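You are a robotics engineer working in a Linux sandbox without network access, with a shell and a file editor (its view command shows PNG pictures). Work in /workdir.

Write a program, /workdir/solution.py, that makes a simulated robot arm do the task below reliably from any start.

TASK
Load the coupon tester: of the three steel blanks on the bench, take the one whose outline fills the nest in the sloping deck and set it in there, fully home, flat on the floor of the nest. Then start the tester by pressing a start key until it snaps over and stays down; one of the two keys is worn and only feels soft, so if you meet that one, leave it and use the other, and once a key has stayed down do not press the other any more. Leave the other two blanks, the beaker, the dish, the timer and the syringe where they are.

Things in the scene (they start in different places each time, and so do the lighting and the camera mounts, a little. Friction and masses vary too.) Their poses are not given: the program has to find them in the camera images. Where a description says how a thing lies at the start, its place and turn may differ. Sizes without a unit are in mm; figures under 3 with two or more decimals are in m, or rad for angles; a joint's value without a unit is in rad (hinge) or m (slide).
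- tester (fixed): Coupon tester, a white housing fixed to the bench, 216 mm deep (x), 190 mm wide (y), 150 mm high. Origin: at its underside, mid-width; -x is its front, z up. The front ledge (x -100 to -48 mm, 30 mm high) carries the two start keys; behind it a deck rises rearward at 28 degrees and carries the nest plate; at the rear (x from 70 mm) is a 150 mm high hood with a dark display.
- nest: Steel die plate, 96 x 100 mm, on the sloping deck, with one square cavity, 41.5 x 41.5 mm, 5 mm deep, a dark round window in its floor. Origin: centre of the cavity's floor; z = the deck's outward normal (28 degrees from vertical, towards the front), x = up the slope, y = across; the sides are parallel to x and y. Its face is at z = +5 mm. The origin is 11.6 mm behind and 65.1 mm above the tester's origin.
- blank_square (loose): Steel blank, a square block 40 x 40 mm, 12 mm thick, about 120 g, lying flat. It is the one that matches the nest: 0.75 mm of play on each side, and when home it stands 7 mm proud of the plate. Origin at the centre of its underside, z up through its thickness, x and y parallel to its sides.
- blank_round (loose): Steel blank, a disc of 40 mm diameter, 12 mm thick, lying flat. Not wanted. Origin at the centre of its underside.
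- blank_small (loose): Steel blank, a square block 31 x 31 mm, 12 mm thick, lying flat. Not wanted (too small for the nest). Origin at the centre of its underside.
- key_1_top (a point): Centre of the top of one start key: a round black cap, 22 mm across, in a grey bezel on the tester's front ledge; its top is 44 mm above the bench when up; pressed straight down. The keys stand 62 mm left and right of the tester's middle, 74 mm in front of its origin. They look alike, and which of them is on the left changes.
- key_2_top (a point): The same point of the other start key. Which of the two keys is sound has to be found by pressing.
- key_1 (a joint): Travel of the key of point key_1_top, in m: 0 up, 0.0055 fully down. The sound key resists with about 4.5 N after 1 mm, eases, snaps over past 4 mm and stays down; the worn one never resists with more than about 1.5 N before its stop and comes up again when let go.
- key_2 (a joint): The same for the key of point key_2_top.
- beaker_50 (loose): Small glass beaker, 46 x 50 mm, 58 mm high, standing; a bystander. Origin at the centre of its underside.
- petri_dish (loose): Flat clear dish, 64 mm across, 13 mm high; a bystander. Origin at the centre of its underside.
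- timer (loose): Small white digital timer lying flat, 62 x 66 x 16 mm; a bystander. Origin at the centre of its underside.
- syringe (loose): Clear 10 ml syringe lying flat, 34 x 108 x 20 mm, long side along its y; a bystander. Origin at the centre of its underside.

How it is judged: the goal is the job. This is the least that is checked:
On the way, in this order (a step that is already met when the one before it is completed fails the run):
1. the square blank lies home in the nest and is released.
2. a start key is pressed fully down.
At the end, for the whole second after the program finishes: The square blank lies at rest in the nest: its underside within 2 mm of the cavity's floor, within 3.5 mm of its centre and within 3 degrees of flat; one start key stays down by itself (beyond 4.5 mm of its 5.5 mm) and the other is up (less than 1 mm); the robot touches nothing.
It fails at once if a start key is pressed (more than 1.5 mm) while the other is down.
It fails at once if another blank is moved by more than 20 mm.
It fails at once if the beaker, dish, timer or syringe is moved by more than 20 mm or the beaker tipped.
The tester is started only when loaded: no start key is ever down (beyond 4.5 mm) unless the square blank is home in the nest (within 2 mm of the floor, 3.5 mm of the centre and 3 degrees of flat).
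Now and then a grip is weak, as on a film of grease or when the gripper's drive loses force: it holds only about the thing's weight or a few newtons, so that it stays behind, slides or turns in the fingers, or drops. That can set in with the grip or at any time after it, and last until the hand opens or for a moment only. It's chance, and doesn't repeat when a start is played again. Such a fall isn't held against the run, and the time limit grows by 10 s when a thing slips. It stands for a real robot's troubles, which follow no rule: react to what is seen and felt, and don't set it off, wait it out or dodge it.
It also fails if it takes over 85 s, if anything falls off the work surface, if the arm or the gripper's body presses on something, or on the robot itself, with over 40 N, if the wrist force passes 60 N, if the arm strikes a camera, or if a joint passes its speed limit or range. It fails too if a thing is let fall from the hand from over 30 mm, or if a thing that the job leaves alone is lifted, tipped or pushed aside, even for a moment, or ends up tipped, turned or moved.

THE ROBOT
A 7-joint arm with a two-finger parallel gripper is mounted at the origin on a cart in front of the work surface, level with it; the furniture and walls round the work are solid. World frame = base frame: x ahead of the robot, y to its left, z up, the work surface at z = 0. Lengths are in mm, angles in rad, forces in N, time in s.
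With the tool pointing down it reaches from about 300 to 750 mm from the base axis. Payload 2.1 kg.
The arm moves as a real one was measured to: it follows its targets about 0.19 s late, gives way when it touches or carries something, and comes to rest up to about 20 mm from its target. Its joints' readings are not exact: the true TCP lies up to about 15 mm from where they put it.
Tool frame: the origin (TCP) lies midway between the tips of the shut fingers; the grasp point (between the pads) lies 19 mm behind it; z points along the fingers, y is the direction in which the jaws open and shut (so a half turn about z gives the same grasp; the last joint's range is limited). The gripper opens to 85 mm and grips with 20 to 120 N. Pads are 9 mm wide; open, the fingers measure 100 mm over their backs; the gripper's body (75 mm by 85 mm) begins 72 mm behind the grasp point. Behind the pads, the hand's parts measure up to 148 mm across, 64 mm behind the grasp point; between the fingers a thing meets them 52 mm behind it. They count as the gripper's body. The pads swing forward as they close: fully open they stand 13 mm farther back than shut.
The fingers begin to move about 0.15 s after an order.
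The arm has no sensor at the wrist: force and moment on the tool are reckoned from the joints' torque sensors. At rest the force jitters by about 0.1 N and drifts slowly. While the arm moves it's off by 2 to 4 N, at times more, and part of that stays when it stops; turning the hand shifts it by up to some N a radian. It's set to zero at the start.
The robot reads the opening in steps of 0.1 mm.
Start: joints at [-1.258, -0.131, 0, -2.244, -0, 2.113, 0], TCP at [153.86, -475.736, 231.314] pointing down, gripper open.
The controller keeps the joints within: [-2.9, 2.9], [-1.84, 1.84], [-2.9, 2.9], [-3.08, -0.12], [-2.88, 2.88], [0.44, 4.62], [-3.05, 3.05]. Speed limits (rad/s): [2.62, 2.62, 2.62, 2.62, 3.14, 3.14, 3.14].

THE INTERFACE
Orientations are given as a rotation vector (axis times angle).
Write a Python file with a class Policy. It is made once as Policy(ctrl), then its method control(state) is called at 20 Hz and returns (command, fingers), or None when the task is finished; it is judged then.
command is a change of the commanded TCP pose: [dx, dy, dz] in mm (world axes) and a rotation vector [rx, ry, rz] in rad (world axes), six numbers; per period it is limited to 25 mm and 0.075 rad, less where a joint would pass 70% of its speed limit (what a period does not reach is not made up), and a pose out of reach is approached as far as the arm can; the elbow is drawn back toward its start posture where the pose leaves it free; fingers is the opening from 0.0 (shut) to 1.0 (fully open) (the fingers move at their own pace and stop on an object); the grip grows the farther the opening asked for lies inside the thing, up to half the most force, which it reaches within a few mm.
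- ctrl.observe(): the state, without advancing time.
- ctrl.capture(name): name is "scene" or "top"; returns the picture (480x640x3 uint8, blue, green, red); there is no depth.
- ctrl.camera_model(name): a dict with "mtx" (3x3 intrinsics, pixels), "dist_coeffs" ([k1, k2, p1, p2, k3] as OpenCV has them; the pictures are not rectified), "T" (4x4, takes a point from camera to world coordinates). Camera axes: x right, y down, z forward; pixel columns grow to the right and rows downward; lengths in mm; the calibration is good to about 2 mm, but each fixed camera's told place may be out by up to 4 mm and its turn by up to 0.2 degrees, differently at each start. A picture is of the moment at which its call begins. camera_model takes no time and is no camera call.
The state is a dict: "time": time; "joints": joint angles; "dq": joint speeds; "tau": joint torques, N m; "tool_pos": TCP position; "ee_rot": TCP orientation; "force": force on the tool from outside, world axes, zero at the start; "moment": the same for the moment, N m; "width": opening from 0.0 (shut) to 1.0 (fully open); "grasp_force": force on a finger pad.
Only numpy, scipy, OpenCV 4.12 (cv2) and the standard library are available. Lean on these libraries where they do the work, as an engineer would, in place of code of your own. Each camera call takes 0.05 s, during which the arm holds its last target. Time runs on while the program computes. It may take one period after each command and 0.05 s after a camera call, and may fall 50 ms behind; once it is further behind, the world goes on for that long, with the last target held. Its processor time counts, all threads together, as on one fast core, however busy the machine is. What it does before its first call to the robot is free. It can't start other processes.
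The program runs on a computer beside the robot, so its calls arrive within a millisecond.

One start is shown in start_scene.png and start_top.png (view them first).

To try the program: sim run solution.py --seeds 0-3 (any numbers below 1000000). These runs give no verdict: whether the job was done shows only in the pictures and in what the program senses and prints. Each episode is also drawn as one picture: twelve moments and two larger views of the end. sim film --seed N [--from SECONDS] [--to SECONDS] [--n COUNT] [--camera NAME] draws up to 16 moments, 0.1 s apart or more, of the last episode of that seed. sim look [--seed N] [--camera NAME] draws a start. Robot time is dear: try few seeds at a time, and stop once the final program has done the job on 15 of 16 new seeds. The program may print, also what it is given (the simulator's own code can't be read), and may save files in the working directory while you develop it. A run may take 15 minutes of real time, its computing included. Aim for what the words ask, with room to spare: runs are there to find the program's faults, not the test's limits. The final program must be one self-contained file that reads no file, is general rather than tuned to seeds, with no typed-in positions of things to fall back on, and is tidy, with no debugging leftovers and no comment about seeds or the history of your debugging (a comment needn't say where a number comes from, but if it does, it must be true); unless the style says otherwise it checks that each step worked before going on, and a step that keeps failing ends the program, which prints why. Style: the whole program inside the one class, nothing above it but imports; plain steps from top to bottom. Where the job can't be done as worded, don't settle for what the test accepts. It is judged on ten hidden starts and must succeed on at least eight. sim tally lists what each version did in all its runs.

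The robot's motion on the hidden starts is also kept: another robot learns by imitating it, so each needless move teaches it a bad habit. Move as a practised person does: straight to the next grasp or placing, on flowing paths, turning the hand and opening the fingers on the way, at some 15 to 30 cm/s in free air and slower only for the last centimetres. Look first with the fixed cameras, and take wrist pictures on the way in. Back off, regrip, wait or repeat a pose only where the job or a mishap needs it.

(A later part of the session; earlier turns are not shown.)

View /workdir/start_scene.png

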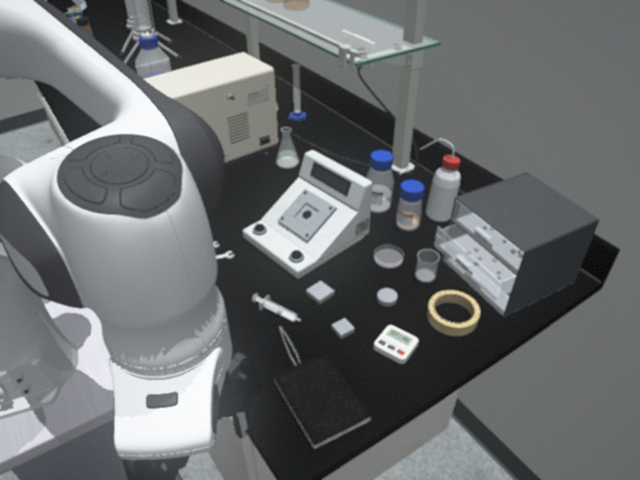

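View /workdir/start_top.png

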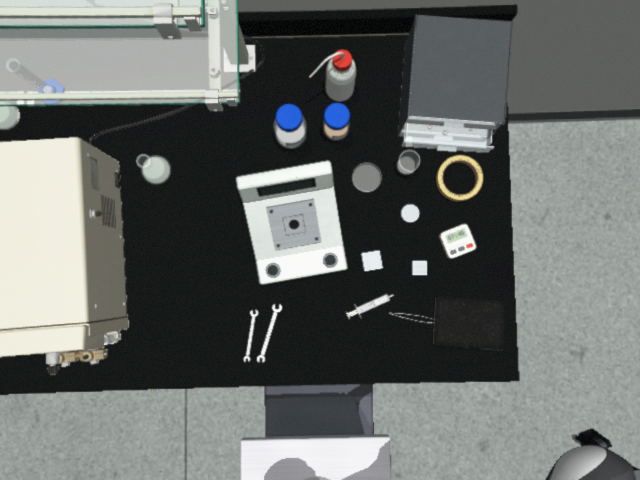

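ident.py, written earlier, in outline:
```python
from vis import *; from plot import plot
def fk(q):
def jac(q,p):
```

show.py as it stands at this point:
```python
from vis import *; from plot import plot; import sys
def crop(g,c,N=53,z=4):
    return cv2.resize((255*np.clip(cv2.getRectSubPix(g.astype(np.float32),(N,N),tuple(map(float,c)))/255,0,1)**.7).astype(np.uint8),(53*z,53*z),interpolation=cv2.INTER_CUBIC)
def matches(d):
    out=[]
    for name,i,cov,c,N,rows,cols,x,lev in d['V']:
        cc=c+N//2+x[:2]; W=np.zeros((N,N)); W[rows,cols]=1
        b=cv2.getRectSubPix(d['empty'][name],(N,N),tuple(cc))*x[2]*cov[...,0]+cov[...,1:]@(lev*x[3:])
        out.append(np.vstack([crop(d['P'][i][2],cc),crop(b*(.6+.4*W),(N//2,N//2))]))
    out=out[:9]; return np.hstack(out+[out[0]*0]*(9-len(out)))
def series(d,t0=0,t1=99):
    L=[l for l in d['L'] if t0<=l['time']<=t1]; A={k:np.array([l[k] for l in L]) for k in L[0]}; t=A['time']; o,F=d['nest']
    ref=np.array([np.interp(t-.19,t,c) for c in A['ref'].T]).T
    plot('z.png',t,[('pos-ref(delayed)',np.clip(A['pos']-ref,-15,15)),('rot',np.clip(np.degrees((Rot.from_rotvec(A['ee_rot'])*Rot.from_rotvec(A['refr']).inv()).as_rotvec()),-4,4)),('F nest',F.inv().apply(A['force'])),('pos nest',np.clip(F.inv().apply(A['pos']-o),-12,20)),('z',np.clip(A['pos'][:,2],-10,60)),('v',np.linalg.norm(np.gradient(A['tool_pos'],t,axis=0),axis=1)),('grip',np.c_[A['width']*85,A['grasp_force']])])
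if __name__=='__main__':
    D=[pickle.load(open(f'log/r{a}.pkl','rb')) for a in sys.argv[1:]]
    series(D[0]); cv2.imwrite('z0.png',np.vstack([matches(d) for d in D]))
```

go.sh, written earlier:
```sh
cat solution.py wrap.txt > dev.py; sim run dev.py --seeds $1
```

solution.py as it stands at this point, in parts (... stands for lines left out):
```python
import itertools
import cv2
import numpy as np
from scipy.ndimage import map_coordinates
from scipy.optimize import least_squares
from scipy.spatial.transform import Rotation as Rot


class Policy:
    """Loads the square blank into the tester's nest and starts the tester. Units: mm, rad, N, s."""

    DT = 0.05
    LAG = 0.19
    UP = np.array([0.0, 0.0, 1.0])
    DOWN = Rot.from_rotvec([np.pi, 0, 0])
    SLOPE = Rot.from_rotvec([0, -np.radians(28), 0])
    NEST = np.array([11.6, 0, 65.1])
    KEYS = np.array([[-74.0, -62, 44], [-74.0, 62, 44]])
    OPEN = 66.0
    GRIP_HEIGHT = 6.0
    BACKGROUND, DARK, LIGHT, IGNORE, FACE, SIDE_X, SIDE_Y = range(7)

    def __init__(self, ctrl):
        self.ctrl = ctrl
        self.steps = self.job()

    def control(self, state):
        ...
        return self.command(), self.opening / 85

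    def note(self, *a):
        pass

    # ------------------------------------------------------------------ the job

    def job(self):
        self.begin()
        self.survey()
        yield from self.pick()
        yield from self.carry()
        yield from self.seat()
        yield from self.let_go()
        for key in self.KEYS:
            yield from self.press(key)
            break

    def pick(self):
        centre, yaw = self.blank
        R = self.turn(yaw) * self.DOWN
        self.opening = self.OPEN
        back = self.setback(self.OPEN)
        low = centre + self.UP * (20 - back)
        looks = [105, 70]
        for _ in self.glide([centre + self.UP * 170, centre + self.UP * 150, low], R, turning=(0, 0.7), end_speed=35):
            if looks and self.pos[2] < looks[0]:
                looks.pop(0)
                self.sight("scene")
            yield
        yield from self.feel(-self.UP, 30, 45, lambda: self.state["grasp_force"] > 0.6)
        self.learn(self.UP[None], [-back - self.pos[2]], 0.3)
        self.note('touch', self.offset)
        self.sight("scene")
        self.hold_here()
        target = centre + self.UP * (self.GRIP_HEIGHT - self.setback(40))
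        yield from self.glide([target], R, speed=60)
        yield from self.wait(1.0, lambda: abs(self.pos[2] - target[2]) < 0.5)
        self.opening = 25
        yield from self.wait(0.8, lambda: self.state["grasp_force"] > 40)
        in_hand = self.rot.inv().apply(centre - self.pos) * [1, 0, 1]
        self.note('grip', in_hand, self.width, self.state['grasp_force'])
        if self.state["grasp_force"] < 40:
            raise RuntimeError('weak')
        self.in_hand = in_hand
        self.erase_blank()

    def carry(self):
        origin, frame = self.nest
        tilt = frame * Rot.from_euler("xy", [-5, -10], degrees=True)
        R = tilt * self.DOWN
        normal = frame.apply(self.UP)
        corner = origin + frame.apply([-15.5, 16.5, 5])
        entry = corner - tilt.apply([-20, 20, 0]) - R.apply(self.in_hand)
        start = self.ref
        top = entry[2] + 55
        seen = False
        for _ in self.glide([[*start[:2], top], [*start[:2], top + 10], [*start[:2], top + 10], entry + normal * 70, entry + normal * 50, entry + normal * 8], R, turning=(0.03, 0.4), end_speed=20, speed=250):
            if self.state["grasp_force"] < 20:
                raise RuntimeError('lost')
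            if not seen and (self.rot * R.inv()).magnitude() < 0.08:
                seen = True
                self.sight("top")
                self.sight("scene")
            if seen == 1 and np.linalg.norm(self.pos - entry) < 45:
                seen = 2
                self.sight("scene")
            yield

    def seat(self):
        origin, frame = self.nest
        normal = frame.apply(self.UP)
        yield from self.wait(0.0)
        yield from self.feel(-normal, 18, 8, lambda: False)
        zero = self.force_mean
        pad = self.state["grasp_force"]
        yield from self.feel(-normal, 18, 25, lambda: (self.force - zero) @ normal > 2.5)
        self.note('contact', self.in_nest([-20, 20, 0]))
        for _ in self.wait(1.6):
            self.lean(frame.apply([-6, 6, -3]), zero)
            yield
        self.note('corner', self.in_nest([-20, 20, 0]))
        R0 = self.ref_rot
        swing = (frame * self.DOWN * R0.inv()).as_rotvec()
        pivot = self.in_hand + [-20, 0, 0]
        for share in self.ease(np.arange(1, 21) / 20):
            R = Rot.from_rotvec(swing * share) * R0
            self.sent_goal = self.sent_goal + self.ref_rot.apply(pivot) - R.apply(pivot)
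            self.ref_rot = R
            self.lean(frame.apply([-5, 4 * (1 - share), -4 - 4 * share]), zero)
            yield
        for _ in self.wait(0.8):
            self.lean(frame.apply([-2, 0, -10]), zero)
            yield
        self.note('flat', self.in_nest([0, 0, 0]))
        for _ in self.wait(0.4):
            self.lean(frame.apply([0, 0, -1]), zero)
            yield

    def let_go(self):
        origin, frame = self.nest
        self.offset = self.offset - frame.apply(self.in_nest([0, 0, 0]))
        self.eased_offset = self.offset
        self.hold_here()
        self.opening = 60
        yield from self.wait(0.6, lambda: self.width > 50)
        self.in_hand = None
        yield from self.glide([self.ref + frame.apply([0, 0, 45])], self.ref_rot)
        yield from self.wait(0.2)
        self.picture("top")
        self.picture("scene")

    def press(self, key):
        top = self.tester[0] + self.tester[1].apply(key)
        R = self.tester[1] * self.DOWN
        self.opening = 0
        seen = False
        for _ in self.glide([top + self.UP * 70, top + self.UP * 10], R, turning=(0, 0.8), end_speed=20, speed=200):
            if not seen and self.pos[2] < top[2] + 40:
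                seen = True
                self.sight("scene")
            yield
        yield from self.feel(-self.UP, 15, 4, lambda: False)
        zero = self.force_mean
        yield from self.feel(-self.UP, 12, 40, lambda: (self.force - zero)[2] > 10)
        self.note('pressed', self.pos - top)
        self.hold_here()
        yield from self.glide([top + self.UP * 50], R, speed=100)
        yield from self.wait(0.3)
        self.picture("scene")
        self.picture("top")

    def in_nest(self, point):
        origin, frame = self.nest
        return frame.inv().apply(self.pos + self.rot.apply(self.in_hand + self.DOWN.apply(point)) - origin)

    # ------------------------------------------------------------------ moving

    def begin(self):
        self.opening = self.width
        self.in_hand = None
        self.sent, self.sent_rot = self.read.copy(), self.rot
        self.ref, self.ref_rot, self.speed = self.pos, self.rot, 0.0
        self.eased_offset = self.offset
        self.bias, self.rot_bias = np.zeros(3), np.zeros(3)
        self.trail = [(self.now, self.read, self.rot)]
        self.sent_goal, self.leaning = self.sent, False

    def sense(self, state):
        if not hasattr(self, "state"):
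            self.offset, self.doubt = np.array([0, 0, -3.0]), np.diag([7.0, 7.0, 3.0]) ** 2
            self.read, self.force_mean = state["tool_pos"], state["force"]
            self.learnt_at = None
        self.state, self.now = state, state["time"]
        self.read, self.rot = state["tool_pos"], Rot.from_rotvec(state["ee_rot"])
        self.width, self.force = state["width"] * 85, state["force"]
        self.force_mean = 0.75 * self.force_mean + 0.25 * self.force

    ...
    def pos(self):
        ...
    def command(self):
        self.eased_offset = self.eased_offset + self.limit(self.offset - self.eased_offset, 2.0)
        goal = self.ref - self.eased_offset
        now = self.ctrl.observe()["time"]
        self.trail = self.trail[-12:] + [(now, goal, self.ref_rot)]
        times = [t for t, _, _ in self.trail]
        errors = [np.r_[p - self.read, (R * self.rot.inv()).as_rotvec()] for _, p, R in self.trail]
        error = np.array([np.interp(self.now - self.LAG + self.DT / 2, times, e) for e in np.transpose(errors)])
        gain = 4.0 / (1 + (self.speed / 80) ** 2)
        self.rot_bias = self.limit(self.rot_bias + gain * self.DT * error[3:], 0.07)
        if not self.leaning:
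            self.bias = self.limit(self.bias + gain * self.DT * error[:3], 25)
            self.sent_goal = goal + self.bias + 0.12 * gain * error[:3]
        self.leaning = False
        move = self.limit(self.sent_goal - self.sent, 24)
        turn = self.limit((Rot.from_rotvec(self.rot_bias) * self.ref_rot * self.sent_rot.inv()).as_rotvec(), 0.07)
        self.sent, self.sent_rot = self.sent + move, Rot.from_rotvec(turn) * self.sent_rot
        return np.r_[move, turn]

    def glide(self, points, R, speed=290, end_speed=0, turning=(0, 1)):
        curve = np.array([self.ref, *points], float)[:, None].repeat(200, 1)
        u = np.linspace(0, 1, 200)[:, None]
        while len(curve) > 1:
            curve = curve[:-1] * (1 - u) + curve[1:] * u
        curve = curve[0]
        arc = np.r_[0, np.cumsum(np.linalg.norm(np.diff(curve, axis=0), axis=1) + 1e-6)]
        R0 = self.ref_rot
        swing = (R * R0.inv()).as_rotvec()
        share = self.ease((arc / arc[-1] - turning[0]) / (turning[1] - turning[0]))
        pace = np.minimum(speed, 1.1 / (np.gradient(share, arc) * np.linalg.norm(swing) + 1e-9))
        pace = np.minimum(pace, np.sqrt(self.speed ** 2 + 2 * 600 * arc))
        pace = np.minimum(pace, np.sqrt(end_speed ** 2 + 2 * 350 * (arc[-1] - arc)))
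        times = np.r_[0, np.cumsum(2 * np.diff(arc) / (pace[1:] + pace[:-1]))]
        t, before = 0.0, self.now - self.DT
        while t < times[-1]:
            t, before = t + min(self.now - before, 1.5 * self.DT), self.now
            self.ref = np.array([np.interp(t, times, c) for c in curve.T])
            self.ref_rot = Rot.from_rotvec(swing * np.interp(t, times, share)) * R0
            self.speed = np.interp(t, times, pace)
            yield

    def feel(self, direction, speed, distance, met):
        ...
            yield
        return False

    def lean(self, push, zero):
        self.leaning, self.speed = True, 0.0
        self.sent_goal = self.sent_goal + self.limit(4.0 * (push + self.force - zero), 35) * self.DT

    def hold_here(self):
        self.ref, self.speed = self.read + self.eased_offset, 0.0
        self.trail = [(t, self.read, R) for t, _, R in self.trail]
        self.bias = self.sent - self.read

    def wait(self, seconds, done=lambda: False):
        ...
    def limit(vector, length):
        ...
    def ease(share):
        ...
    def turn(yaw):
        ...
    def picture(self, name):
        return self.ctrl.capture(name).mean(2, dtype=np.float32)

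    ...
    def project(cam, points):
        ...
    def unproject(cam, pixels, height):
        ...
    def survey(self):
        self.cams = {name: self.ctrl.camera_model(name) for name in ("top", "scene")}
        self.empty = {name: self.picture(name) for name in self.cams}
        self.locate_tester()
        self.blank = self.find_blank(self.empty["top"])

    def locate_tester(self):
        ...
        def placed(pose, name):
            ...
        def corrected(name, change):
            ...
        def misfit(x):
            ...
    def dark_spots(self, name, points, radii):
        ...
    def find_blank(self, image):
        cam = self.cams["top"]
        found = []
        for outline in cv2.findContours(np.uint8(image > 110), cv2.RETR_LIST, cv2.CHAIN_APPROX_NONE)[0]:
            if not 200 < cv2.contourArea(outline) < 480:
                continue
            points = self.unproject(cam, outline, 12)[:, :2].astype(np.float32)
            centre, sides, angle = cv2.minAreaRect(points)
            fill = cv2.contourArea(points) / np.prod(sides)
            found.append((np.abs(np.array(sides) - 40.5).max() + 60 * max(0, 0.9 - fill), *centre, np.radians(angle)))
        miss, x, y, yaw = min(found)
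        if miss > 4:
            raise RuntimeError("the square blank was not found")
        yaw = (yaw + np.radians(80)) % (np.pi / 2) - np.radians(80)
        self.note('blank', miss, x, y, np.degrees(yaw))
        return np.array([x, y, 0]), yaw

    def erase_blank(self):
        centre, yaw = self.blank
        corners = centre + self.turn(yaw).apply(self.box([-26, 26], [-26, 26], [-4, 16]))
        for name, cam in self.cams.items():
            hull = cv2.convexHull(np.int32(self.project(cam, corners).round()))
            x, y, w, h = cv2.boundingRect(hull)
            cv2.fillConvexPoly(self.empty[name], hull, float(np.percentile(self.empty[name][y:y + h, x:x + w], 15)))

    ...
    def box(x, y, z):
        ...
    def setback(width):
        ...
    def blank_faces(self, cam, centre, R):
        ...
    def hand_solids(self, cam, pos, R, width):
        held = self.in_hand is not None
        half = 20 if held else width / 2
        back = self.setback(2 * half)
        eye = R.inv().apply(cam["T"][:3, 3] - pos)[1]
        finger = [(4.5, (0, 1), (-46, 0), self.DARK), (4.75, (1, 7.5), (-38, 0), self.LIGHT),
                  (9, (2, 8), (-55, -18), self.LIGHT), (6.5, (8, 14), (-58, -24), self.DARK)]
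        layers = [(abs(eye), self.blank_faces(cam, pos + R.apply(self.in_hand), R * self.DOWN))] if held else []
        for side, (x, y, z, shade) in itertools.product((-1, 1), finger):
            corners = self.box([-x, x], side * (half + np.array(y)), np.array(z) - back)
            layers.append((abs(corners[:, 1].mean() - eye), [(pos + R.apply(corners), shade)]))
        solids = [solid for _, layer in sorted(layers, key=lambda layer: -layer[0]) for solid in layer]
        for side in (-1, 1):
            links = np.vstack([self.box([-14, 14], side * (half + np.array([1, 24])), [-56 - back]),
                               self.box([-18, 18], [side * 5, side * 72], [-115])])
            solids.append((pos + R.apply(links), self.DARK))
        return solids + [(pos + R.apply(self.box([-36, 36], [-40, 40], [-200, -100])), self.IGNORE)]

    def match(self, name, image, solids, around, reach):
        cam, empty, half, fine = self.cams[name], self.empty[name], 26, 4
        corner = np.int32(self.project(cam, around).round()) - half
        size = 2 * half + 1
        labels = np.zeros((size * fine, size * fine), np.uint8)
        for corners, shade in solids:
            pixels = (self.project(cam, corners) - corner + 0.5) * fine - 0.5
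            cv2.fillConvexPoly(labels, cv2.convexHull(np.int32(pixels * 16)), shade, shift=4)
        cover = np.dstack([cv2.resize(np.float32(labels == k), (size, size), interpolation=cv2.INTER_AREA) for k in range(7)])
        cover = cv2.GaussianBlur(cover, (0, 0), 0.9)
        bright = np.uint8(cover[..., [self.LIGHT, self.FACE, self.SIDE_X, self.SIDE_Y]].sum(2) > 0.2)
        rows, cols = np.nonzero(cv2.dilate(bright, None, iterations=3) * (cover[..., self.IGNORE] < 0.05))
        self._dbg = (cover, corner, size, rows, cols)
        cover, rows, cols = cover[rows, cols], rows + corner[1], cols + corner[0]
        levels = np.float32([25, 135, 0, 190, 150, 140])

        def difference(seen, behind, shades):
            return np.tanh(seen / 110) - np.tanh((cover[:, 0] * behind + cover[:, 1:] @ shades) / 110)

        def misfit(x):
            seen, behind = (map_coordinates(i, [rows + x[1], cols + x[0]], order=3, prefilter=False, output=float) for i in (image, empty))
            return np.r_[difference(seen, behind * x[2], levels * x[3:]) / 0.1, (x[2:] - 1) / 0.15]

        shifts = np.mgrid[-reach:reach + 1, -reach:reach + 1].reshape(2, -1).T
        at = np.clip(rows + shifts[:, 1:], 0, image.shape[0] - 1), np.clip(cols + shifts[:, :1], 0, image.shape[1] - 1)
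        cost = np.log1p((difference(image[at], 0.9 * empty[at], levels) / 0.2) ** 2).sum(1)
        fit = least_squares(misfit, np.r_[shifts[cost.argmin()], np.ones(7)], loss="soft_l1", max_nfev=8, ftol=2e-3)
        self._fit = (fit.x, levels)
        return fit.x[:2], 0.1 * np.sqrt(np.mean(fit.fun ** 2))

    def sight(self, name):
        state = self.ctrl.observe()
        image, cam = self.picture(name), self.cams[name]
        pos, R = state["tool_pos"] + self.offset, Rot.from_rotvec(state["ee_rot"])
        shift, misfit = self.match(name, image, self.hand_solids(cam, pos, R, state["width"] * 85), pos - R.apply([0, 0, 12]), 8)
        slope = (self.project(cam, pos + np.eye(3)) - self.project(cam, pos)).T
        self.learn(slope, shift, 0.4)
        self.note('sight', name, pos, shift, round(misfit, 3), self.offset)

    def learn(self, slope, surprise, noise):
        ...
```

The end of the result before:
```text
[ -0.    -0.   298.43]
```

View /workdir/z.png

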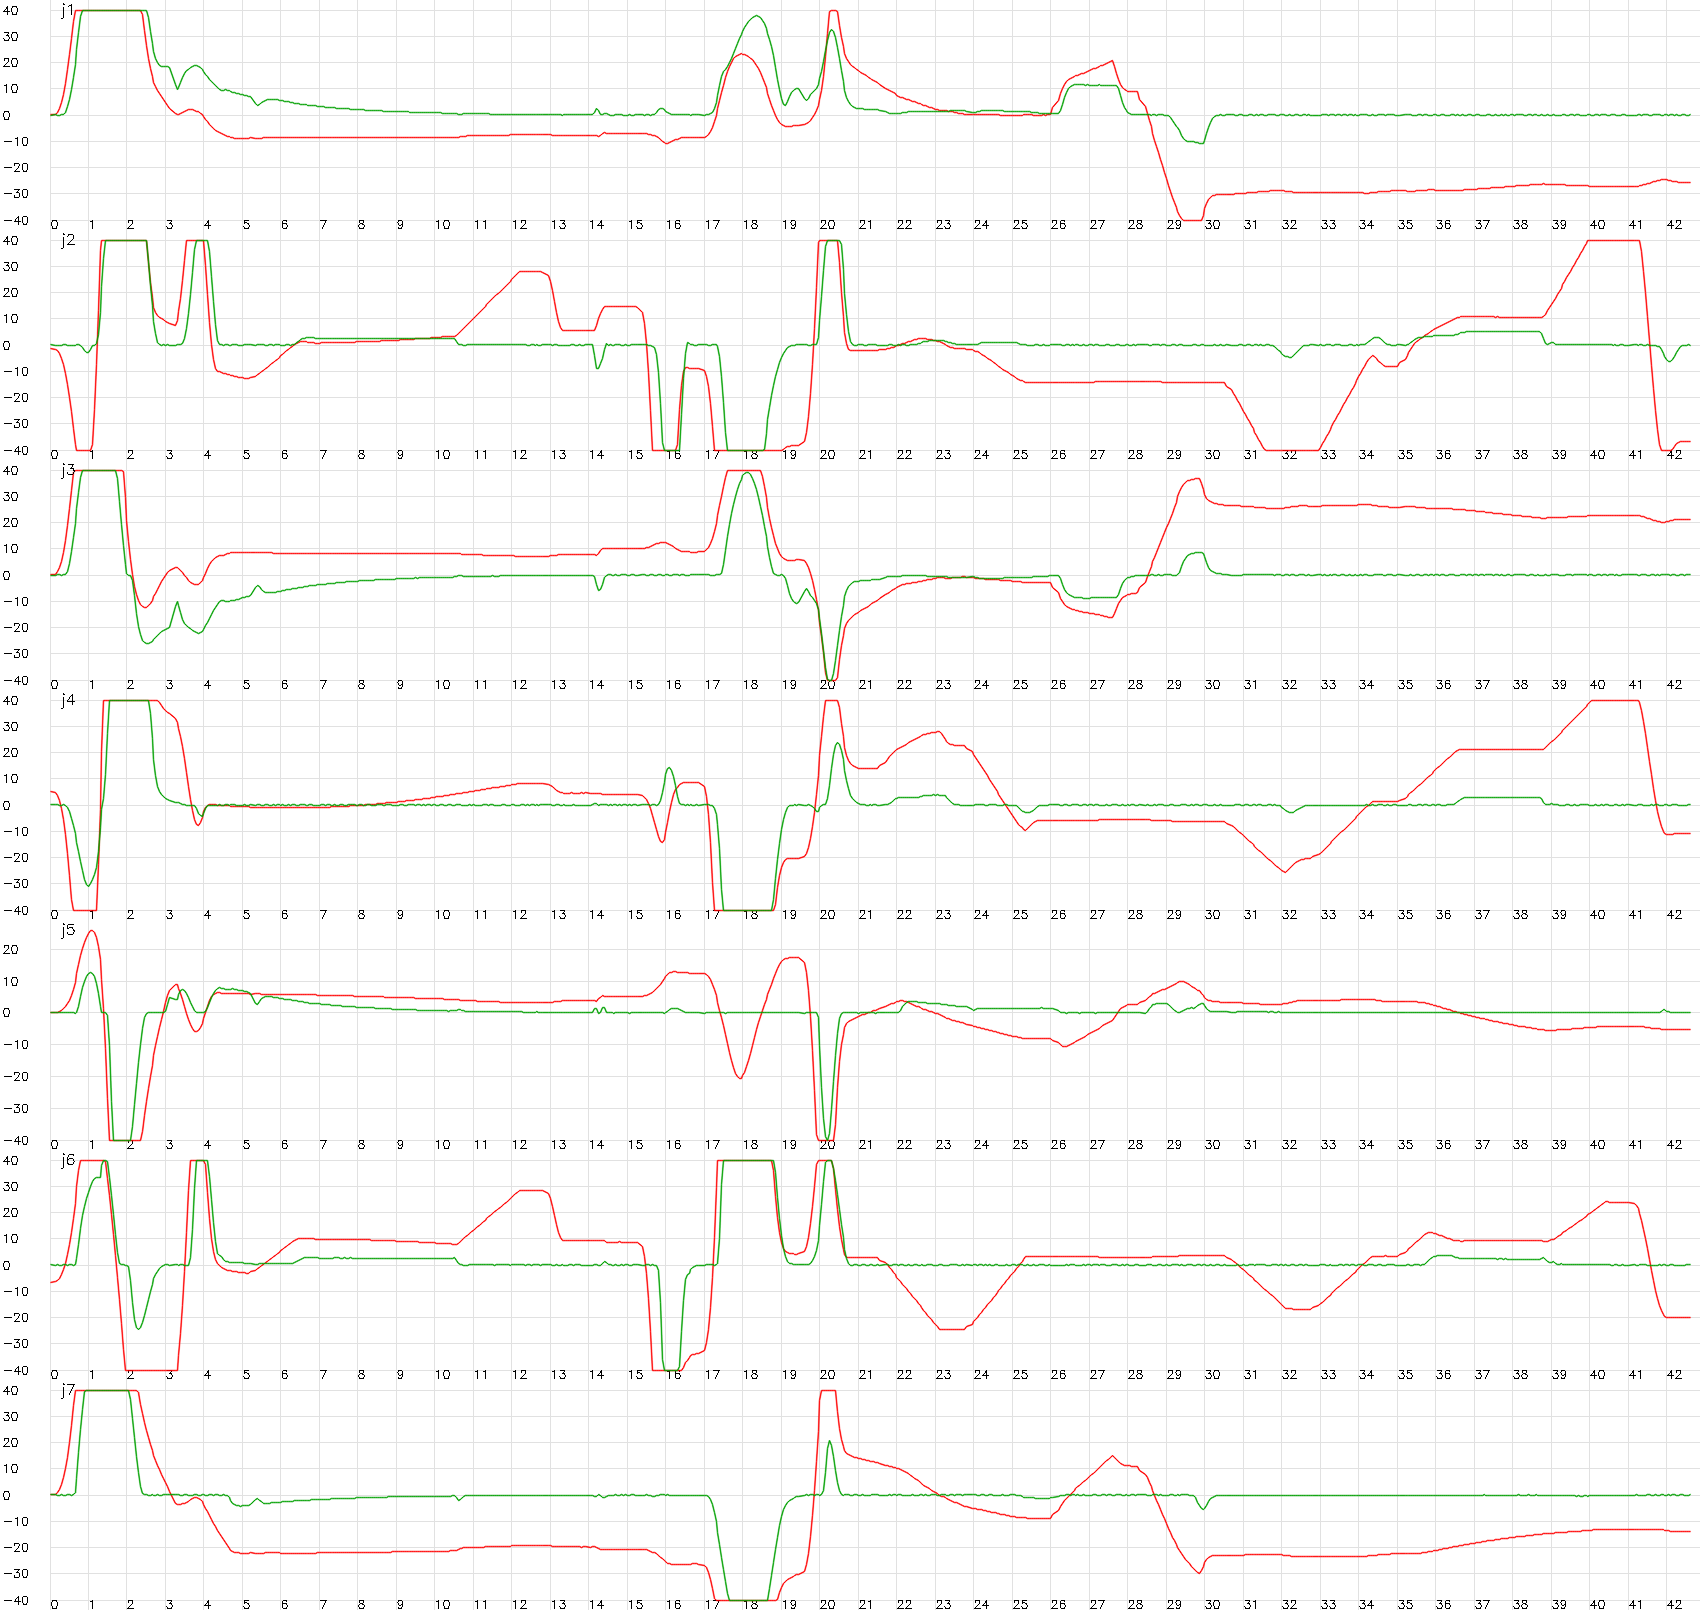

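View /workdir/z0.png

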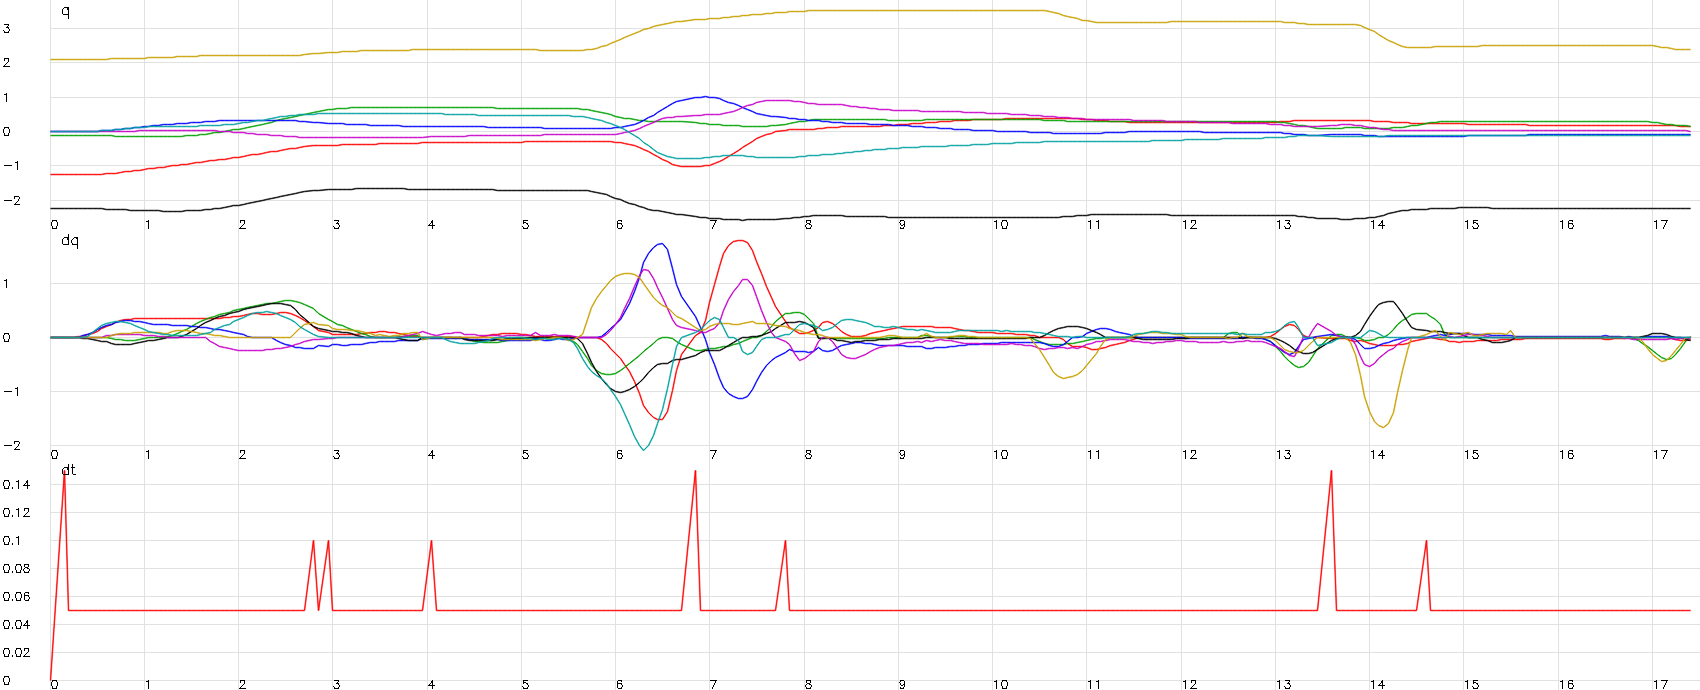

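```bash
cd /workdir; cat > id2.py <<'E'
from ident import *
AA=getlogs()
def simax(u,tu,x0,p,h=.005):
    w,z,d,f,g,ff=p; x=x0;v=0;out=[]; T=np.arange(tu[0],tu[-1]+h,h)
    U=np.interp(T-d,tu,u); V=np.gradient(U,h)
    for ui,vi in zip(U,V):
        out.append(x); v2=v+h*(w*w*(ui-x+g)-2*z*w*(v-ff*vi)); v=np.sign(v2)*max(abs(v2)-h*w*w*f,0); x+=h*v
    return np.interp(tu,T,out)
for A in AA[:2]:
  for ax,(a,b) in[(2,(0,10)),(1,(0,10)),(0,(0,10)),(2,(15.5,38)),(1,(15.5,38)),(0,(15.5,38))]:
    m=(A['time']>=a)&(A['time']<b); t=A['time'][m]; u=A['cp'][m,ax]; x=A['tool_pos'][m,ax]
    r=least_squares(lambda p:simax(u,t,x[0],np.r_[p,0])-x,[9,.6,.06,3,0],diff_step=1e-3,max_nfev=15,bounds=([3,.1,0,0,-15],[30,3,.2,15,15]))
    print(ax,a,r.x,'lag',2*r.x[1]/r.x[0]+r.x[2],r.fun.std())
# kinematic comparison
q0=np.array([-1.258,-.131,0,-2.244,0,2.113,0]); dn=Rot.from_rotvec([np.pi,0,0])
def tcp(q):
    T,_,_=fk(q); return T[:3,3]+298.43*T[:3,2],Rot.from_matrix(T[:3,:3])
off=tcp(q0)[1].inv()*Rot.from_rotvec([-2.538,1.8466,0])
def go(q,p,R,n):
    p0,R0=tcp(q); R0=R0*off; r=(R*R0.inv()).as_rotvec(); Q=[]
    for i in range(1,n+1):
        a=i/n;a=a*a*(3-2*a); pc,Rc=tcp(q); J=jac(q,pc); e=np.r_[p0+a*(p-p0)-pc,(Rot.from_rotvec(a*r)*R0*(Rc*off).inv()).as_rotvec()]
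        Ji=np.linalg.pinv(J); z=np.zeros(7); z[2]=-q[2]*.05; q=q+Ji@e+(np.eye(7)-Ji@J)@z; Q.append(q)
    return q,np.array(Q)
for pre,lead in[(0,-10),(0,10),(10,10),(15,10),(20,10),(15,-10)]:
  for (x,y,yaw) in[(591,134,.22),(584,174,-.2),(531,210,-.25),(635,10,.25),(530,10,-.25)]:
    Y=lambda d:Rot.from_rotvec([0,np.radians(d),0]); q,_=go(q0,np.array([660,-200,0]),Rot.from_rotvec([0,0,-.6])*Y(pre)*dn,50); qa=q
    Z=Rot.from_rotvec([0,0,yaw]); q,Q1=go(q,np.array([x+10,y,75]),Z*Y(-28+pre+lead)*dn,50); q,Q2=go(q,np.array([x+10,y,72]),Z*Y(-28+pre)*dn,20)
    print(pre,lead,(x,y,yaw),q,'carry',np.abs(np.diff(Q1,axis=0)).sum().round(2),'flatten',np.abs(np.diff(Q2,axis=0)).sum().round(2))
  print(qa)
E
OMP_NUM_THREADS=1 python3 id2.py
```

```text
2 0 [ 6.35  0.57  0.06  2.47 -5.16] lag 0.23596810877955993 1.8012236547834415
1 0 [ 5.06  0.44  0.    5.1  -2.61] lag 0.17481567991414418 1.1974665891509226
0 0 [8.6  0.91 0.03 2.73 0.12] lag 0.24471486889688474 1.6497420670602514
2 15.5 [ 9.84  0.55  0.13  4.08 -8.68] lag 0.24576705143717145 2.011869269410806
1 15.5 [ 7.86  0.34  0.12  1.98 -0.22] lag 0.20786690667106195 0.946088517091491
0 15.5 [ 6.75  0.58  0.2   4.8  -3.42] lag 0.3708080323896083 2.1871584934500823
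2 0 [ 7.23  0.57  0.08  2.72 -4.54] lag 0.23442359310865346 1.5656043396178478
1 0 [ 4.84  0.47  0.    4.44 -1.89] lag 0.19495059389677416 1.5931649860315287
0 0 [17.56  1.76  0.03  3.43 -0.53] lag 0.2292031976861336 1.5115330125274362
2 15.5 [10.39  0.63  0.15  2.01 -4.63] lag 0.26729389641224643 1.4724357208015795
1 15.5 [14.08  0.19  0.2   0.   -2.94] lag 0.22285975665633762 0.8677834326584218
0 15.5 [23.13  0.15  0.    4.82 -1.89] lag 0.013182246089647746 3.1899128198388054
0 -10 (591, 134, 0.22) [ 0.17  0.29  0.   -2.44 -0.28  3.22  0.23] carry 4.6 flatten 1.08
0 -10 (584, 174, -0.2) [ 0.45  0.3  -0.19 -2.29 -0.97  2.94  1.41] carry 7.47 flatten 2.08
0 -10 (531, 210, -0.25) [ 0.49  0.22 -0.11 -2.37 -1.08  2.84  1.65] carry 7.24 flatten 1.33
0 -10 (635, 10, 0.25) [-0.58  0.41  0.5  -2.31 -0.41  3.13 -0.  ] carry 3.25 flatten 0.78
0 -10 (530, 10, -0.25) [ 1.01  0.24 -1.01 -2.65 -0.43  3.27  0.76] carry 8.07 flatten 1.39
[-0.46  0.74  0.2  -1.63 -0.19  2.35  0.42]
0 10 (591, 134, 0.22) [ 0.15  0.29  0.01 -2.43 -0.35  3.21  0.29] carry 2.5 flatten 1.13
0 10 (584, 174, -0.2) [ 0.42  0.3  -0.16 -2.29 -0.99  2.93  1.42] carry 3.1 flatten 1.64
0 10 (531, 210, -0.25) [ 0.46  0.22 -0.07 -2.37 -1.09  2.83  1.65] carry 3.68 flatten 1.43
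0 10 (635, 10, 0.25) [-0.42  0.37  0.41 -2.33  0.06  3.15 -0.38] carry 2.45 flatten 0.98
0 10 (530, 10, -0.25) [ 0.11  0.15 -0.22 -2.5  -1.4   3.1   1.54] carry 3.15 flatten 2.6
[-0.46  0.74  0.2  -1.63 -0.19  2.35  0.42]
10 10 (591, 134, 0.22) [ 0.06  0.29  0.14 -2.3  -0.15  2.9   0.11] carry 2.74 flatten 0.73
10 10 (584, 174, -0.2) [ 0.29  0.31  0.   -2.23 -0.45  2.79  0.91] carry 2.94 flatten 1.18
10 10 (531, 210, -0.25) [ 0.38  0.23  0.01 -2.34 -0.55  2.77  1.14] carry 3.46 flatten 1.25
10 10 (635, 10, 0.25) [-0.21  0.36  0.21 -2.19  0.03  2.85 -0.3 ] carry 2.57 flatten 0.82
10 10 (530, 10, -0.25) [-0.02  0.13  0.01 -2.53 -0.43  2.95  0.65] carry 2.97 flatten 1.22
[-0.46  0.89  0.2  -1.34 -0.12  2.04  0.35]
15 10 (591, 134, 0.22) [ 0.07  0.31  0.15 -2.22 -0.11  2.75  0.08] carry 2.92 flatten 0.73
15 10 (584, 174, -0.2) [ 0.25  0.33  0.05 -2.17 -0.29  2.68  0.75] carry 3.04 flatten 1.02
15 10 (531, 210, -0.25) [ 0.34  0.25  0.06 -2.29 -0.36  2.69  0.95] carry 3.56 flatten 1.1
15 10 (635, 10, 0.25) [-0.17  0.38  0.17 -2.11 -0.01  2.7  -0.25] carry 2.72 flatten 0.81
15 10 (530, 10, -0.25) [-0.04  0.14  0.06 -2.47 -0.23  2.82  0.48] carry 3.12 flatten 0.95
[-0.45  0.99  0.2  -1.15 -0.1   1.87  0.32]
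20 10 (591, 134, 0.22) [ 0.08  0.34  0.14 -2.13 -0.09  2.61  0.06] carry 3.24 flatten 0.77
20 10 (584, 174, -0.2) [ 0.23  0.36  0.08 -2.09 -0.18  2.57  0.64] carry 3.31 flatten 0.93
20 10 (531, 210, -0.25) [ 0.31  0.27  0.08 -2.23 -0.21  2.6   0.81] carry 3.83 flatten 0.98
20 10 (635, 10, 0.25) [-0.13  0.41  0.14 -2.01 -0.04  2.56 -0.22] carry 3.03 flatten 0.81
20 10 (530, 10, -0.25) [-0.05  0.16  0.08 -2.4  -0.12  2.69  0.38] carry 3.44 flatten 0.83
[-0.43  1.13  0.19 -0.87 -0.08  1.66  0.3 ]
15 -10 (591, 134, 0.22) [ 0.03  0.31  0.18 -2.22 -0.14  2.75  0.1 ] carry 4.2 flatten 0.79
15 -10 (584, 174, -0.2) [ 0.2   0.33  0.11 -2.17 -0.33  2.68  0.78] carry 5.28 flatten 1.34
15 -10 (531, 210, -0.25) [ 0.29  0.25  0.11 -2.29 -0.38  2.69  0.97] carry 5.83 flatten 1.3
15 -10 (635, 10, 0.25) [-0.18  0.38  0.18 -2.11 -0.02  2.7  -0.25] carry 3.86 flatten 0.89
15 -10 (530, 10, -0.25) [-0.07  0.14  0.09 -2.47 -0.24  2.82  0.48] carry 5.67 flatten 1.69
[-0.45  0.99  0.2  -1.15 -0.1   1.87  0.32]
```

```bash
cd /workdir; cat > v4.py <<'E'
from show import *
rows=[]
for a in sys.argv[1:]:
    d=pickle.load(open(f'log/r{a}.pkl','rb')); r=[]
    for n,st,g,*_ in d['P'][:2]+d['P'][-5:]:
        r.append(crop(g,proj(d['cams'][n],d['nest'][0]),N=53,z=5))
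    rows.append(np.hstack(r))
cv2.imwrite('z0.png',np.vstack(rows))
E
python3 v4.py 591_134 584_174
```

View /workdir/z0.png

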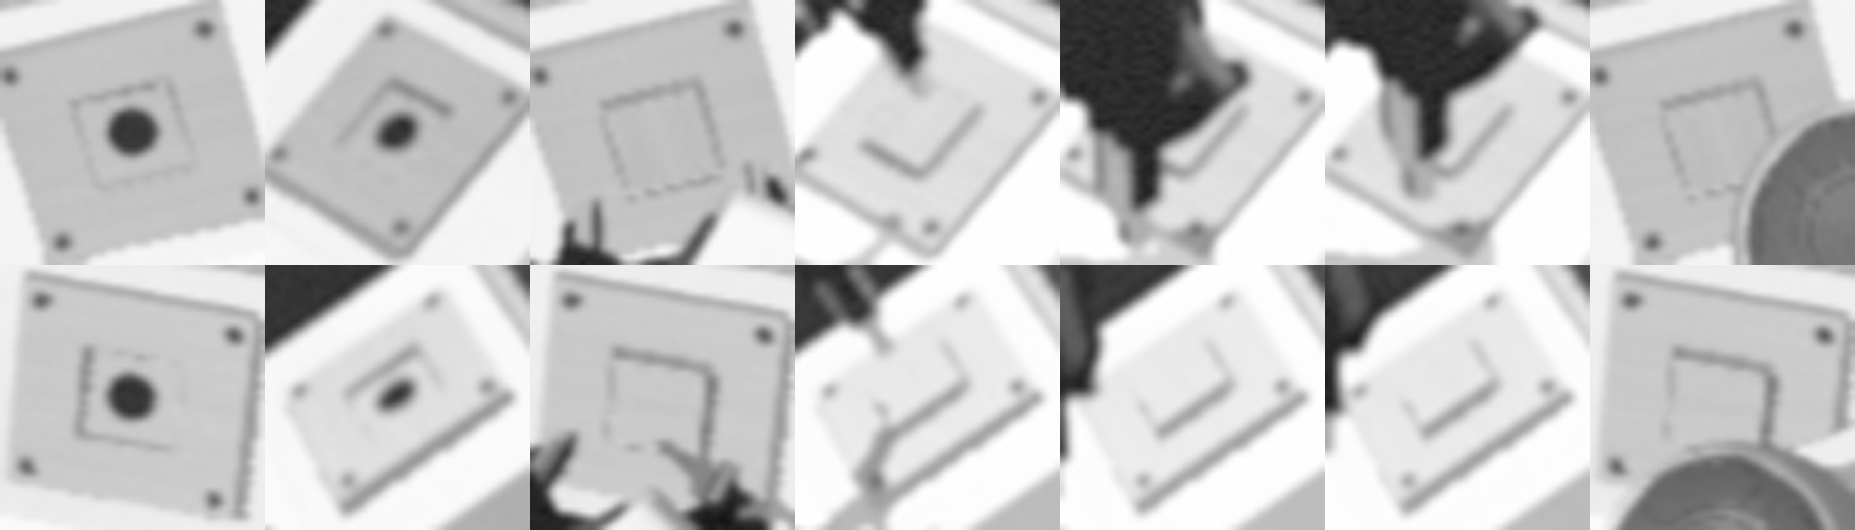

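```bash
cd /workdir; python3 - <<'E'
s=open('solution.py').read()
a=s.index("    def job(self):"); b=s.index("    # ------------------------------------------------------------------ moving")
s=s[:a]+'''    def job(self):
        self.begin()
        self.survey()
        yield from self.pick()
        yield from self.carry()
        yield from self.seat()
        yield from self.let_go()
        for key in self.KEYS:
            yield from self.press(key)
            break

    def pick(self):
        centre, frame = self.blank
        normal, R = frame.apply(self.UP), frame * self.GRIP
        along = R.apply(self.UP)
        self.opening = self.OPEN
        low = centre + normal * 12 + along * self.setback(self.OPEN)
        looks = [135, 100, 70]
        for _ in self.glide([low + normal * 190, low + normal * 170, low], R, turning=(0, 0.7), end_speed=18):
            if looks and (self.pos - centre) @ normal < looks[0]:
                looks.pop(0)
                self.sight()
            yield
        yield from self.feel(-normal, 18, 35, lambda: self.state["grasp_force"] > 0.4)
        tips = self.box([-4.5, 4.5], [-self.OPEN / 2 - 7, self.OPEN / 2 + 7], [-self.setback(self.OPEN)])
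        self.learn(normal[None], [-((self.pos + self.rot.apply(tips) - centre) @ normal).min()], 0.3)
        self.note('touch', self.offset)
        self.restart()
        target = centre + normal * self.GRIP_HEIGHT + along * self.setback(40)
        yield from self.glide([target], R, speed=60)
        yield from self.wait(1.5, lambda: abs((self.pos + 0.25 * self.velocity - target) @ normal) < 0.7)
        self.opening = 25
        yield from self.wait(0.8, lambda: self.state["grasp_force"] > 40)
        in_hand = self.rot.inv().apply(centre - self.pos)
        self.note('grip', in_hand, self.width, self.state['grasp_force'])
        if self.state["grasp_force"] < 40:
            raise RuntimeError('weak')
        self.in_hand = in_hand * [1, 0, 1]
        self.erase_blank()

    def carry(self):
        origin, frame = self.nest
        tilt = frame * Rot.from_euler("xy", [-5, 10], degrees=True)
        R = tilt * self.GRIP
        way_in = frame.apply(self.WAY_IN)
        corner = origin + frame.apply([15, 14, 5])
        entry = corner - tilt.apply([20, 20, 0]) - R.apply(self.in_hand)
        start = self.ref
        top = entry[2] + 60
        looks = [170, 60, 25]
        for _ in self.glide([[*start[:2], top], [*start[:2], top + 10], entry - way_in * 90, entry - way_in * 8], R, turning=(0.05, 0.8), end_speed=15, speed=260):
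            if self.state["grasp_force"] < 20:
                raise RuntimeError('lost')
            if looks and np.linalg.norm(self.pos - entry) < looks[0]:
                looks.pop(0)
                self.sight()
            yield

    def seat(self):
        origin, frame = self.nest
        normal = frame.apply(self.UP)
        pad = self.state["grasp_force"]
        yield from self.feel(frame.apply(self.WAY_IN), 15, 30, lambda: (self.force - self.force_before) @ normal > 3 or self.state["grasp_force"] > pad + 0.4)
        zero = self.force_before
        self.note('contact', self.in_nest([20, 20, 0]))
        for _ in self.wait(1.6):
            self.lean(frame.apply([7, 7, -4]), zero)
            yield
        self.note('corner', self.in_nest([20, 20, 0]))
        R0 = self.ref_rot
        swing = (frame * self.GRIP * R0.inv()).as_rotvec()
        pivot = self.in_hand + self.GRIP.inv().apply([20, 20, 0])
        for share in self.ease(np.arange(1, 21) / 20):
            R = Rot.from_rotvec(swing * share) * R0
            self.sent_goal = self.sent_goal + self.ref_rot.apply(pivot) - R.apply(pivot)
            self.ref_rot = R
            self.lean(frame.apply([6, 6 - 3 * share, -4 - 3 * share]), zero)
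            yield
        for _ in self.wait(0.7):
            self.lean(frame.apply([0, 0, -9]), zero)
            yield
        self.note('flat', self.in_nest([0, 0, 0]))
        for _ in self.wait(0.4):
            self.lean(frame.apply([0, 0, -2]), zero)
            yield

    def let_go(self):
        origin, frame = self.nest
        self.offset = self.offset - frame.apply(self.in_nest([0, 0, 0]))
        self.note('offset', self.offset)
        self.opening = 52
        for _ in self.wait(0.5):
            self.leaning = True
            yield
        self.note('sunk', self.in_nest([0, 0, 0]), self.state['grasp_force'])
        self.in_hand = None
        self.restart()
        yield from self.glide([self.ref + frame.apply([0, 0, 45])], self.ref_rot)
        yield from self.wait(0.2)
        self.picture("top")
        self.picture("scene")

    def press(self, key):
        top = self.tester[0] + self.tester[1].apply(key)
        R = self.tester[1] * self.DOWN
        self.opening = 0
        looks = [40, 22]
        for _ in self.glide([top + self.UP * 80, top + self.UP * 8], R, turning=(0, 0.8), end_speed=12, speed=200):
            if looks and self.pos[2] < top[2] + looks[0]:
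                looks.pop(0)
                self.sight()
            yield
        zero = self.force_before
        yield from self.feel(-self.UP, 12, 45, lambda: (self.force - zero)[2] > 10)
        self.note('pressed', self.pos - top)
        self.restart()
        yield from self.glide([top + self.UP * 40], R, speed=100)
        yield from self.wait(0.3)
        self.picture("scene")
        self.picture("top")

    def in_nest(self, point):
        origin, frame = self.nest
        return frame.inv().apply(self.pos + self.rot.apply(self.in_hand + self.GRIP.inv().apply(point)) - origin)

'''+s[b:]
def rep(a,b):
    global s
    assert a in s,a
    s=s.replace(a,b)
rep("LAG = 0.19","LAG = 0.23")
rep("    GRIP_HEIGHT = 6.0\n","    GRIP = Rot.from_rotvec([0, np.radians(10), 0]) * DOWN\n    GRIP_HEIGHT = 6.3\n    WAY_IN = np.array([0.2, 0.4, -0.89])\n    SAG = np.array([0, 0, 5.0])\n")
rep("""self.read, self.force_mean = state["tool_pos"], state["force"]""","self.history = [state] * 12")
rep("        self.force_mean = 0.75 * self.force_mean + 0.25 * self.force\n","""        before = self.history[-1]
        self.velocity = (self.read - before["tool_pos"]) / max(self.now - before["time"], self.DT)
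        self.history = self.history[1:] + [state]
        self.force_before = np.mean([past["force"] for past in self.history[2:9]], 0)
""")
rep("self.bias, self.rot_bias = np.zeros(3), np.zeros(3)","self.bias, self.rot_bias, self.heading = self.SAG, np.zeros(3), np.zeros(3)")
rep("[0, 0, -3.0]), np.diag([7.0, 7.0, 3.0])","[0, 0, -4.0]), np.diag([8.0, 8.0, 2.5])")
a=s.index("        error = np.array([np.interp(self.now - self.LAG"); b=s.index("        self.leaning = False\n        move")
s=s[:a]+'''        error = np.array([np.interp(self.now - self.LAG + self.DT / 2, times, e) for e in np.transpose(errors)])
        calm = 1 / (1 + (max(self.speed, np.linalg.norm(self.velocity)) / 70) ** 4)
        self.rot_bias = self.limit(self.rot_bias + self.DT * (2.5 * calm * error[3:] - 2 * (1 - calm) * self.rot_bias), 0.06)
        if not self.leaning:
            self.bias = self.limit(self.bias + self.DT * (3 * calm * error[:3] + 3 * (1 - calm) * (self.SAG - self.bias)), 30)
            self.sent_goal = goal + self.bias + 0.3 * calm * self.limit(error[:3], 8)
'''+s[b:]
rep("        times = np.r_[0, np.cumsum(2","        pace = np.minimum(pace, max(end_speed, 30) + 3.0 * (arc[-1] - arc))\n        times = np.r_[0, np.cumsum(2")
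a=s.index("    def hold_here"); b=s.index("    def wait(")
s=s[:a]+'''    def restart(self):
        self.eased_offset = self.offset
        self.ref, self.speed = self.pos, 0.0
        self.trail = [(t, self.read, R) for t, _, R in self.trail]
        self.bias = self.SAG + [0, 0, 3]

'''+s[b:]
rep("return np.array([x, y, 0]), yaw","return np.array([x, y, 0]), self.turn(yaw)")
rep("centre, yaw = self.blank\n        corners = centre + self.turn(yaw).apply(","centre, frame = self.blank\n        corners = centre + frame.apply(")
rep("R * self.DOWN))] if held","R * self.GRIP.inv()))] if held")
rep("def sight(self, name):","def sight(self, name='scene'):")
rep("""        return self.ctrl.capture(name).mean(2, dtype=np.float32)
""","""        image = self.ctrl.capture(name).mean(2, dtype=np.float32)
        if name in self.empty:
            first, now = self.empty[name][::6, ::6], image[::6, ::6]
            usable = (first > 50) & (first < 200) & (now > 0.6 * first) & (now < 1.6 * first)
            self.empty[name] = self.empty[name]
            self.exposure = np.median(now[usable] / first[usable])
        return image
""")
rep("        self.empty = {name: self.picture","        self.empty = {}\n        self.empty = {name: self.picture")
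rep("cam, empty, half, fine = self.cams[name], self.empty[name], 26, 4","cam, empty, half, fine = self.cams[name], np.minimum(self.empty[name] * self.exposure, 255), 26, 4")
rep("round(misfit, 3), self.offset","round(misfit*10, 3), self.offset, self.exposure")
open('solution.py','w').write(s)
E
sed -i 's/t-.19/t-.23/' show.py; sh go.sh 1-3
```

```text
seed 1: ran (19.15 s)
  peaks (forces smoothed over 0.04 s; joint_speed as a share of its limit): {'wrist_N': 16.74, 'joint_speed': 0.42}
  printed:
    0.00 tester [591.2  134.29   0.22   0.94  -0.62   0.55  -0.81  -1.11  -0.08  -0.94   0.62   0.1    0.75   0.78   1.03]
    0.00 blank 0.72 660.23 -127.01 -34.87
    2.65 sight scene [ 636.   -127.46  126.91] [-3.94 -3.11] 0.83 [-1.28 10.75 -3.06] 1.1
    2.80 sight scene [ 644.54 -109.82   90.31] [-0.23  0.19] 0.82 [-1.67 10.63 -3.06] 1.09
    2.90 sight scene [ 646.84 -110.7    69.44] [ 0.   -0.12] 0.81 [-1.57 10.75 -3.08] 1.07
    4.20 touch [-1.1  11.32 -3.73]
    5.35 grip [-0.46  0.34  4.76] 36.04 62.54
    6.55 sight scene [637.16 -21.86 132.04] [0.08 0.3 ] 0.96 [-1.16 10.92 -4.16] 1.24
    7.05 sight scene [586.29  84.84 107.49] [-0.25  0.53] 1.0 [-1.86 10.64 -4.88] 1.25
    7.50 sight scene [578.82 120.63  90.84] [-0.18  0.73] 1.09 [-2.29 10.32 -5.48] 1.25
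    8.85 contact [16.78 16.31 -2.27]
    10.45 corner [21.71 23.33 -4.06]
    12.15 flat [ 2.23  4.95 -2.05]
    12.55 offset [-3.93  4.9  -4.81]
    13.05 sunk [ 1.09 -1.95  0.68] 0.0
    15.05 sight scene [528.19  59.52  78.76] [-0.43 -3.07] 0.45 [-2.47  8.41 -2.42] 1.25
    15.25 sight scene [525.02  62.27  63.77] [-0.26 -1.35] 0.54 [-2.03  9.6  -1.88] 1.25
    16.70 pressed [ 0.68 -1.33 -4.27]
    /workdir/log/r591_134.pkl
seed 2: ran (19.0 s)
  peaks (forces smoothed over 0.04 s; joint_speed as a share of its limit): {'wrist_N': 16.69, 'joint_speed': 0.31}
  printed:
    0.00 tester [584.41 174.28  -0.2   -0.77   0.01  -0.17   0.14   1.44   0.84   0.77  -0.01   0.09  -0.78  -0.32  -1.65]
    0.00 blank 0.65 594.89 -214.42 -28.41
    2.30 sight scene [ 571.97 -212.7   131.49] [-3.71 -4.1 ] 0.78 [ 0.3  11.53 -2.97] 0.97
    2.45 sight scene [ 582.9  -194.6    94.55] [-0.12 -0.13] 0.83 [ 0.31 11.73 -2.96] 0.96
    2.60 sight scene [ 585.26 -197.04   64.13] [-0.15  0.05] 0.78 [ 0.17 11.74 -2.95] 0.96
    3.85 touch [ 0.52 12.15 -3.47]
    5.00 grip [0.02 0.13 5.6 ] 35.89 62.06
    6.60 sight scene [571.9   14.21 124.94] [-0.11  0.51] 0.8 [ 0.01 11.73 -4.26] 1.05
    7.15 sight scene [553.01 132.26 110.31] [-0.9   0.35] 0.79 [-1.55 11.87 -4.45] 1.09
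    8.70 contact [16.24 15.69 -0.31]
    10.30 corner [22.3  27.97 -2.15]
    12.00 flat [ 1.33 10.22 -0.71]
    12.40 offset [-5.04  2.16 -4.55]
    12.90 sunk [ 4.45 -0.51  1.97] 0.0
    14.90 sight scene [503.85 124.19  80.09] [-0.75 -3.78] 0.64 [-4.09  5.63 -0.96] 1.11
    16.55 pressed [ 0.2   0.46 -3.2 ]
    /workdir/log/r584_174.pkl
seed 3: ran (19.1 s)
  peaks (forces smoothed over 0.04 s; joint_speed as a share of its limit): {'wrist_N': 17.72, 'joint_speed': 0.39}
  printed:
    0.00 tester [548.72 115.32   0.04   0.12   0.71   0.37   1.05   0.3   -0.    -0.12  -0.71   0.63   0.34  -0.36  -0.18]
    0.00 blank 1.24 598.23 -224.41 -30.55
    2.30 sight scene [ 576.12 -221.6   129.7 ] [-2.46 -4.34] 0.76 [ 2.16 10.47 -2.97] 1.09
    2.45 sight scene [ 588.44 -205.29   92.57] [-0.4   0.51] 1.03 [ 1.38 10.08 -3.  ] 1.07
    2.60 sight scene [ 589.53 -208.51   62.39] [-0.16  0.42] 0.97 [ 0.94  9.69 -2.89] 1.05
    3.85 touch [ 1.37 10.18 -3.55]
    5.00 grip [-0.01  0.22  5.61] 35.89 62.02
    6.45 sight scene [563.34 -40.5  126.57] [-0.66  0.95] 0.76 [-0.25  9.8  -4.95] 1.16
    6.95 sight scene [533.38  66.79 110.72] [-0.38  0.67] 0.99 [-1.1   9.5  -5.77] 1.24
    7.40 sight scene [532.77 101.85  91.27] [-0.14  0.42] 1.04 [-1.35  9.34 -6.1 ] 1.21
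    8.85 contact [17.18 17.34 -3.41]
    10.45 corner [23.03 27.5  -4.99]
    12.15 flat [ 2.72  9.88 -3.94]
    12.55 offset [-5.1  -0.73 -3.96]
    13.05 sunk [0.4  4.34 1.01] 0.0
    15.05 sight scene [474.91  50.26  80.71] [-0.21 -3.39] 0.53 [-3.48  2.93 -1.5 ] 1.2
    16.65 pressed [ 0.6   0.16 -4.17]
    /workdir/log/r548_115.pkl
seed 1 drawn, picture: /workdir/pics/film_24_1.png
seed 2 drawn, picture: /workdir/pics/film_24_2.png
seed 3 drawn, picture: /workdir/pics/film_24_3.png
3 run
```

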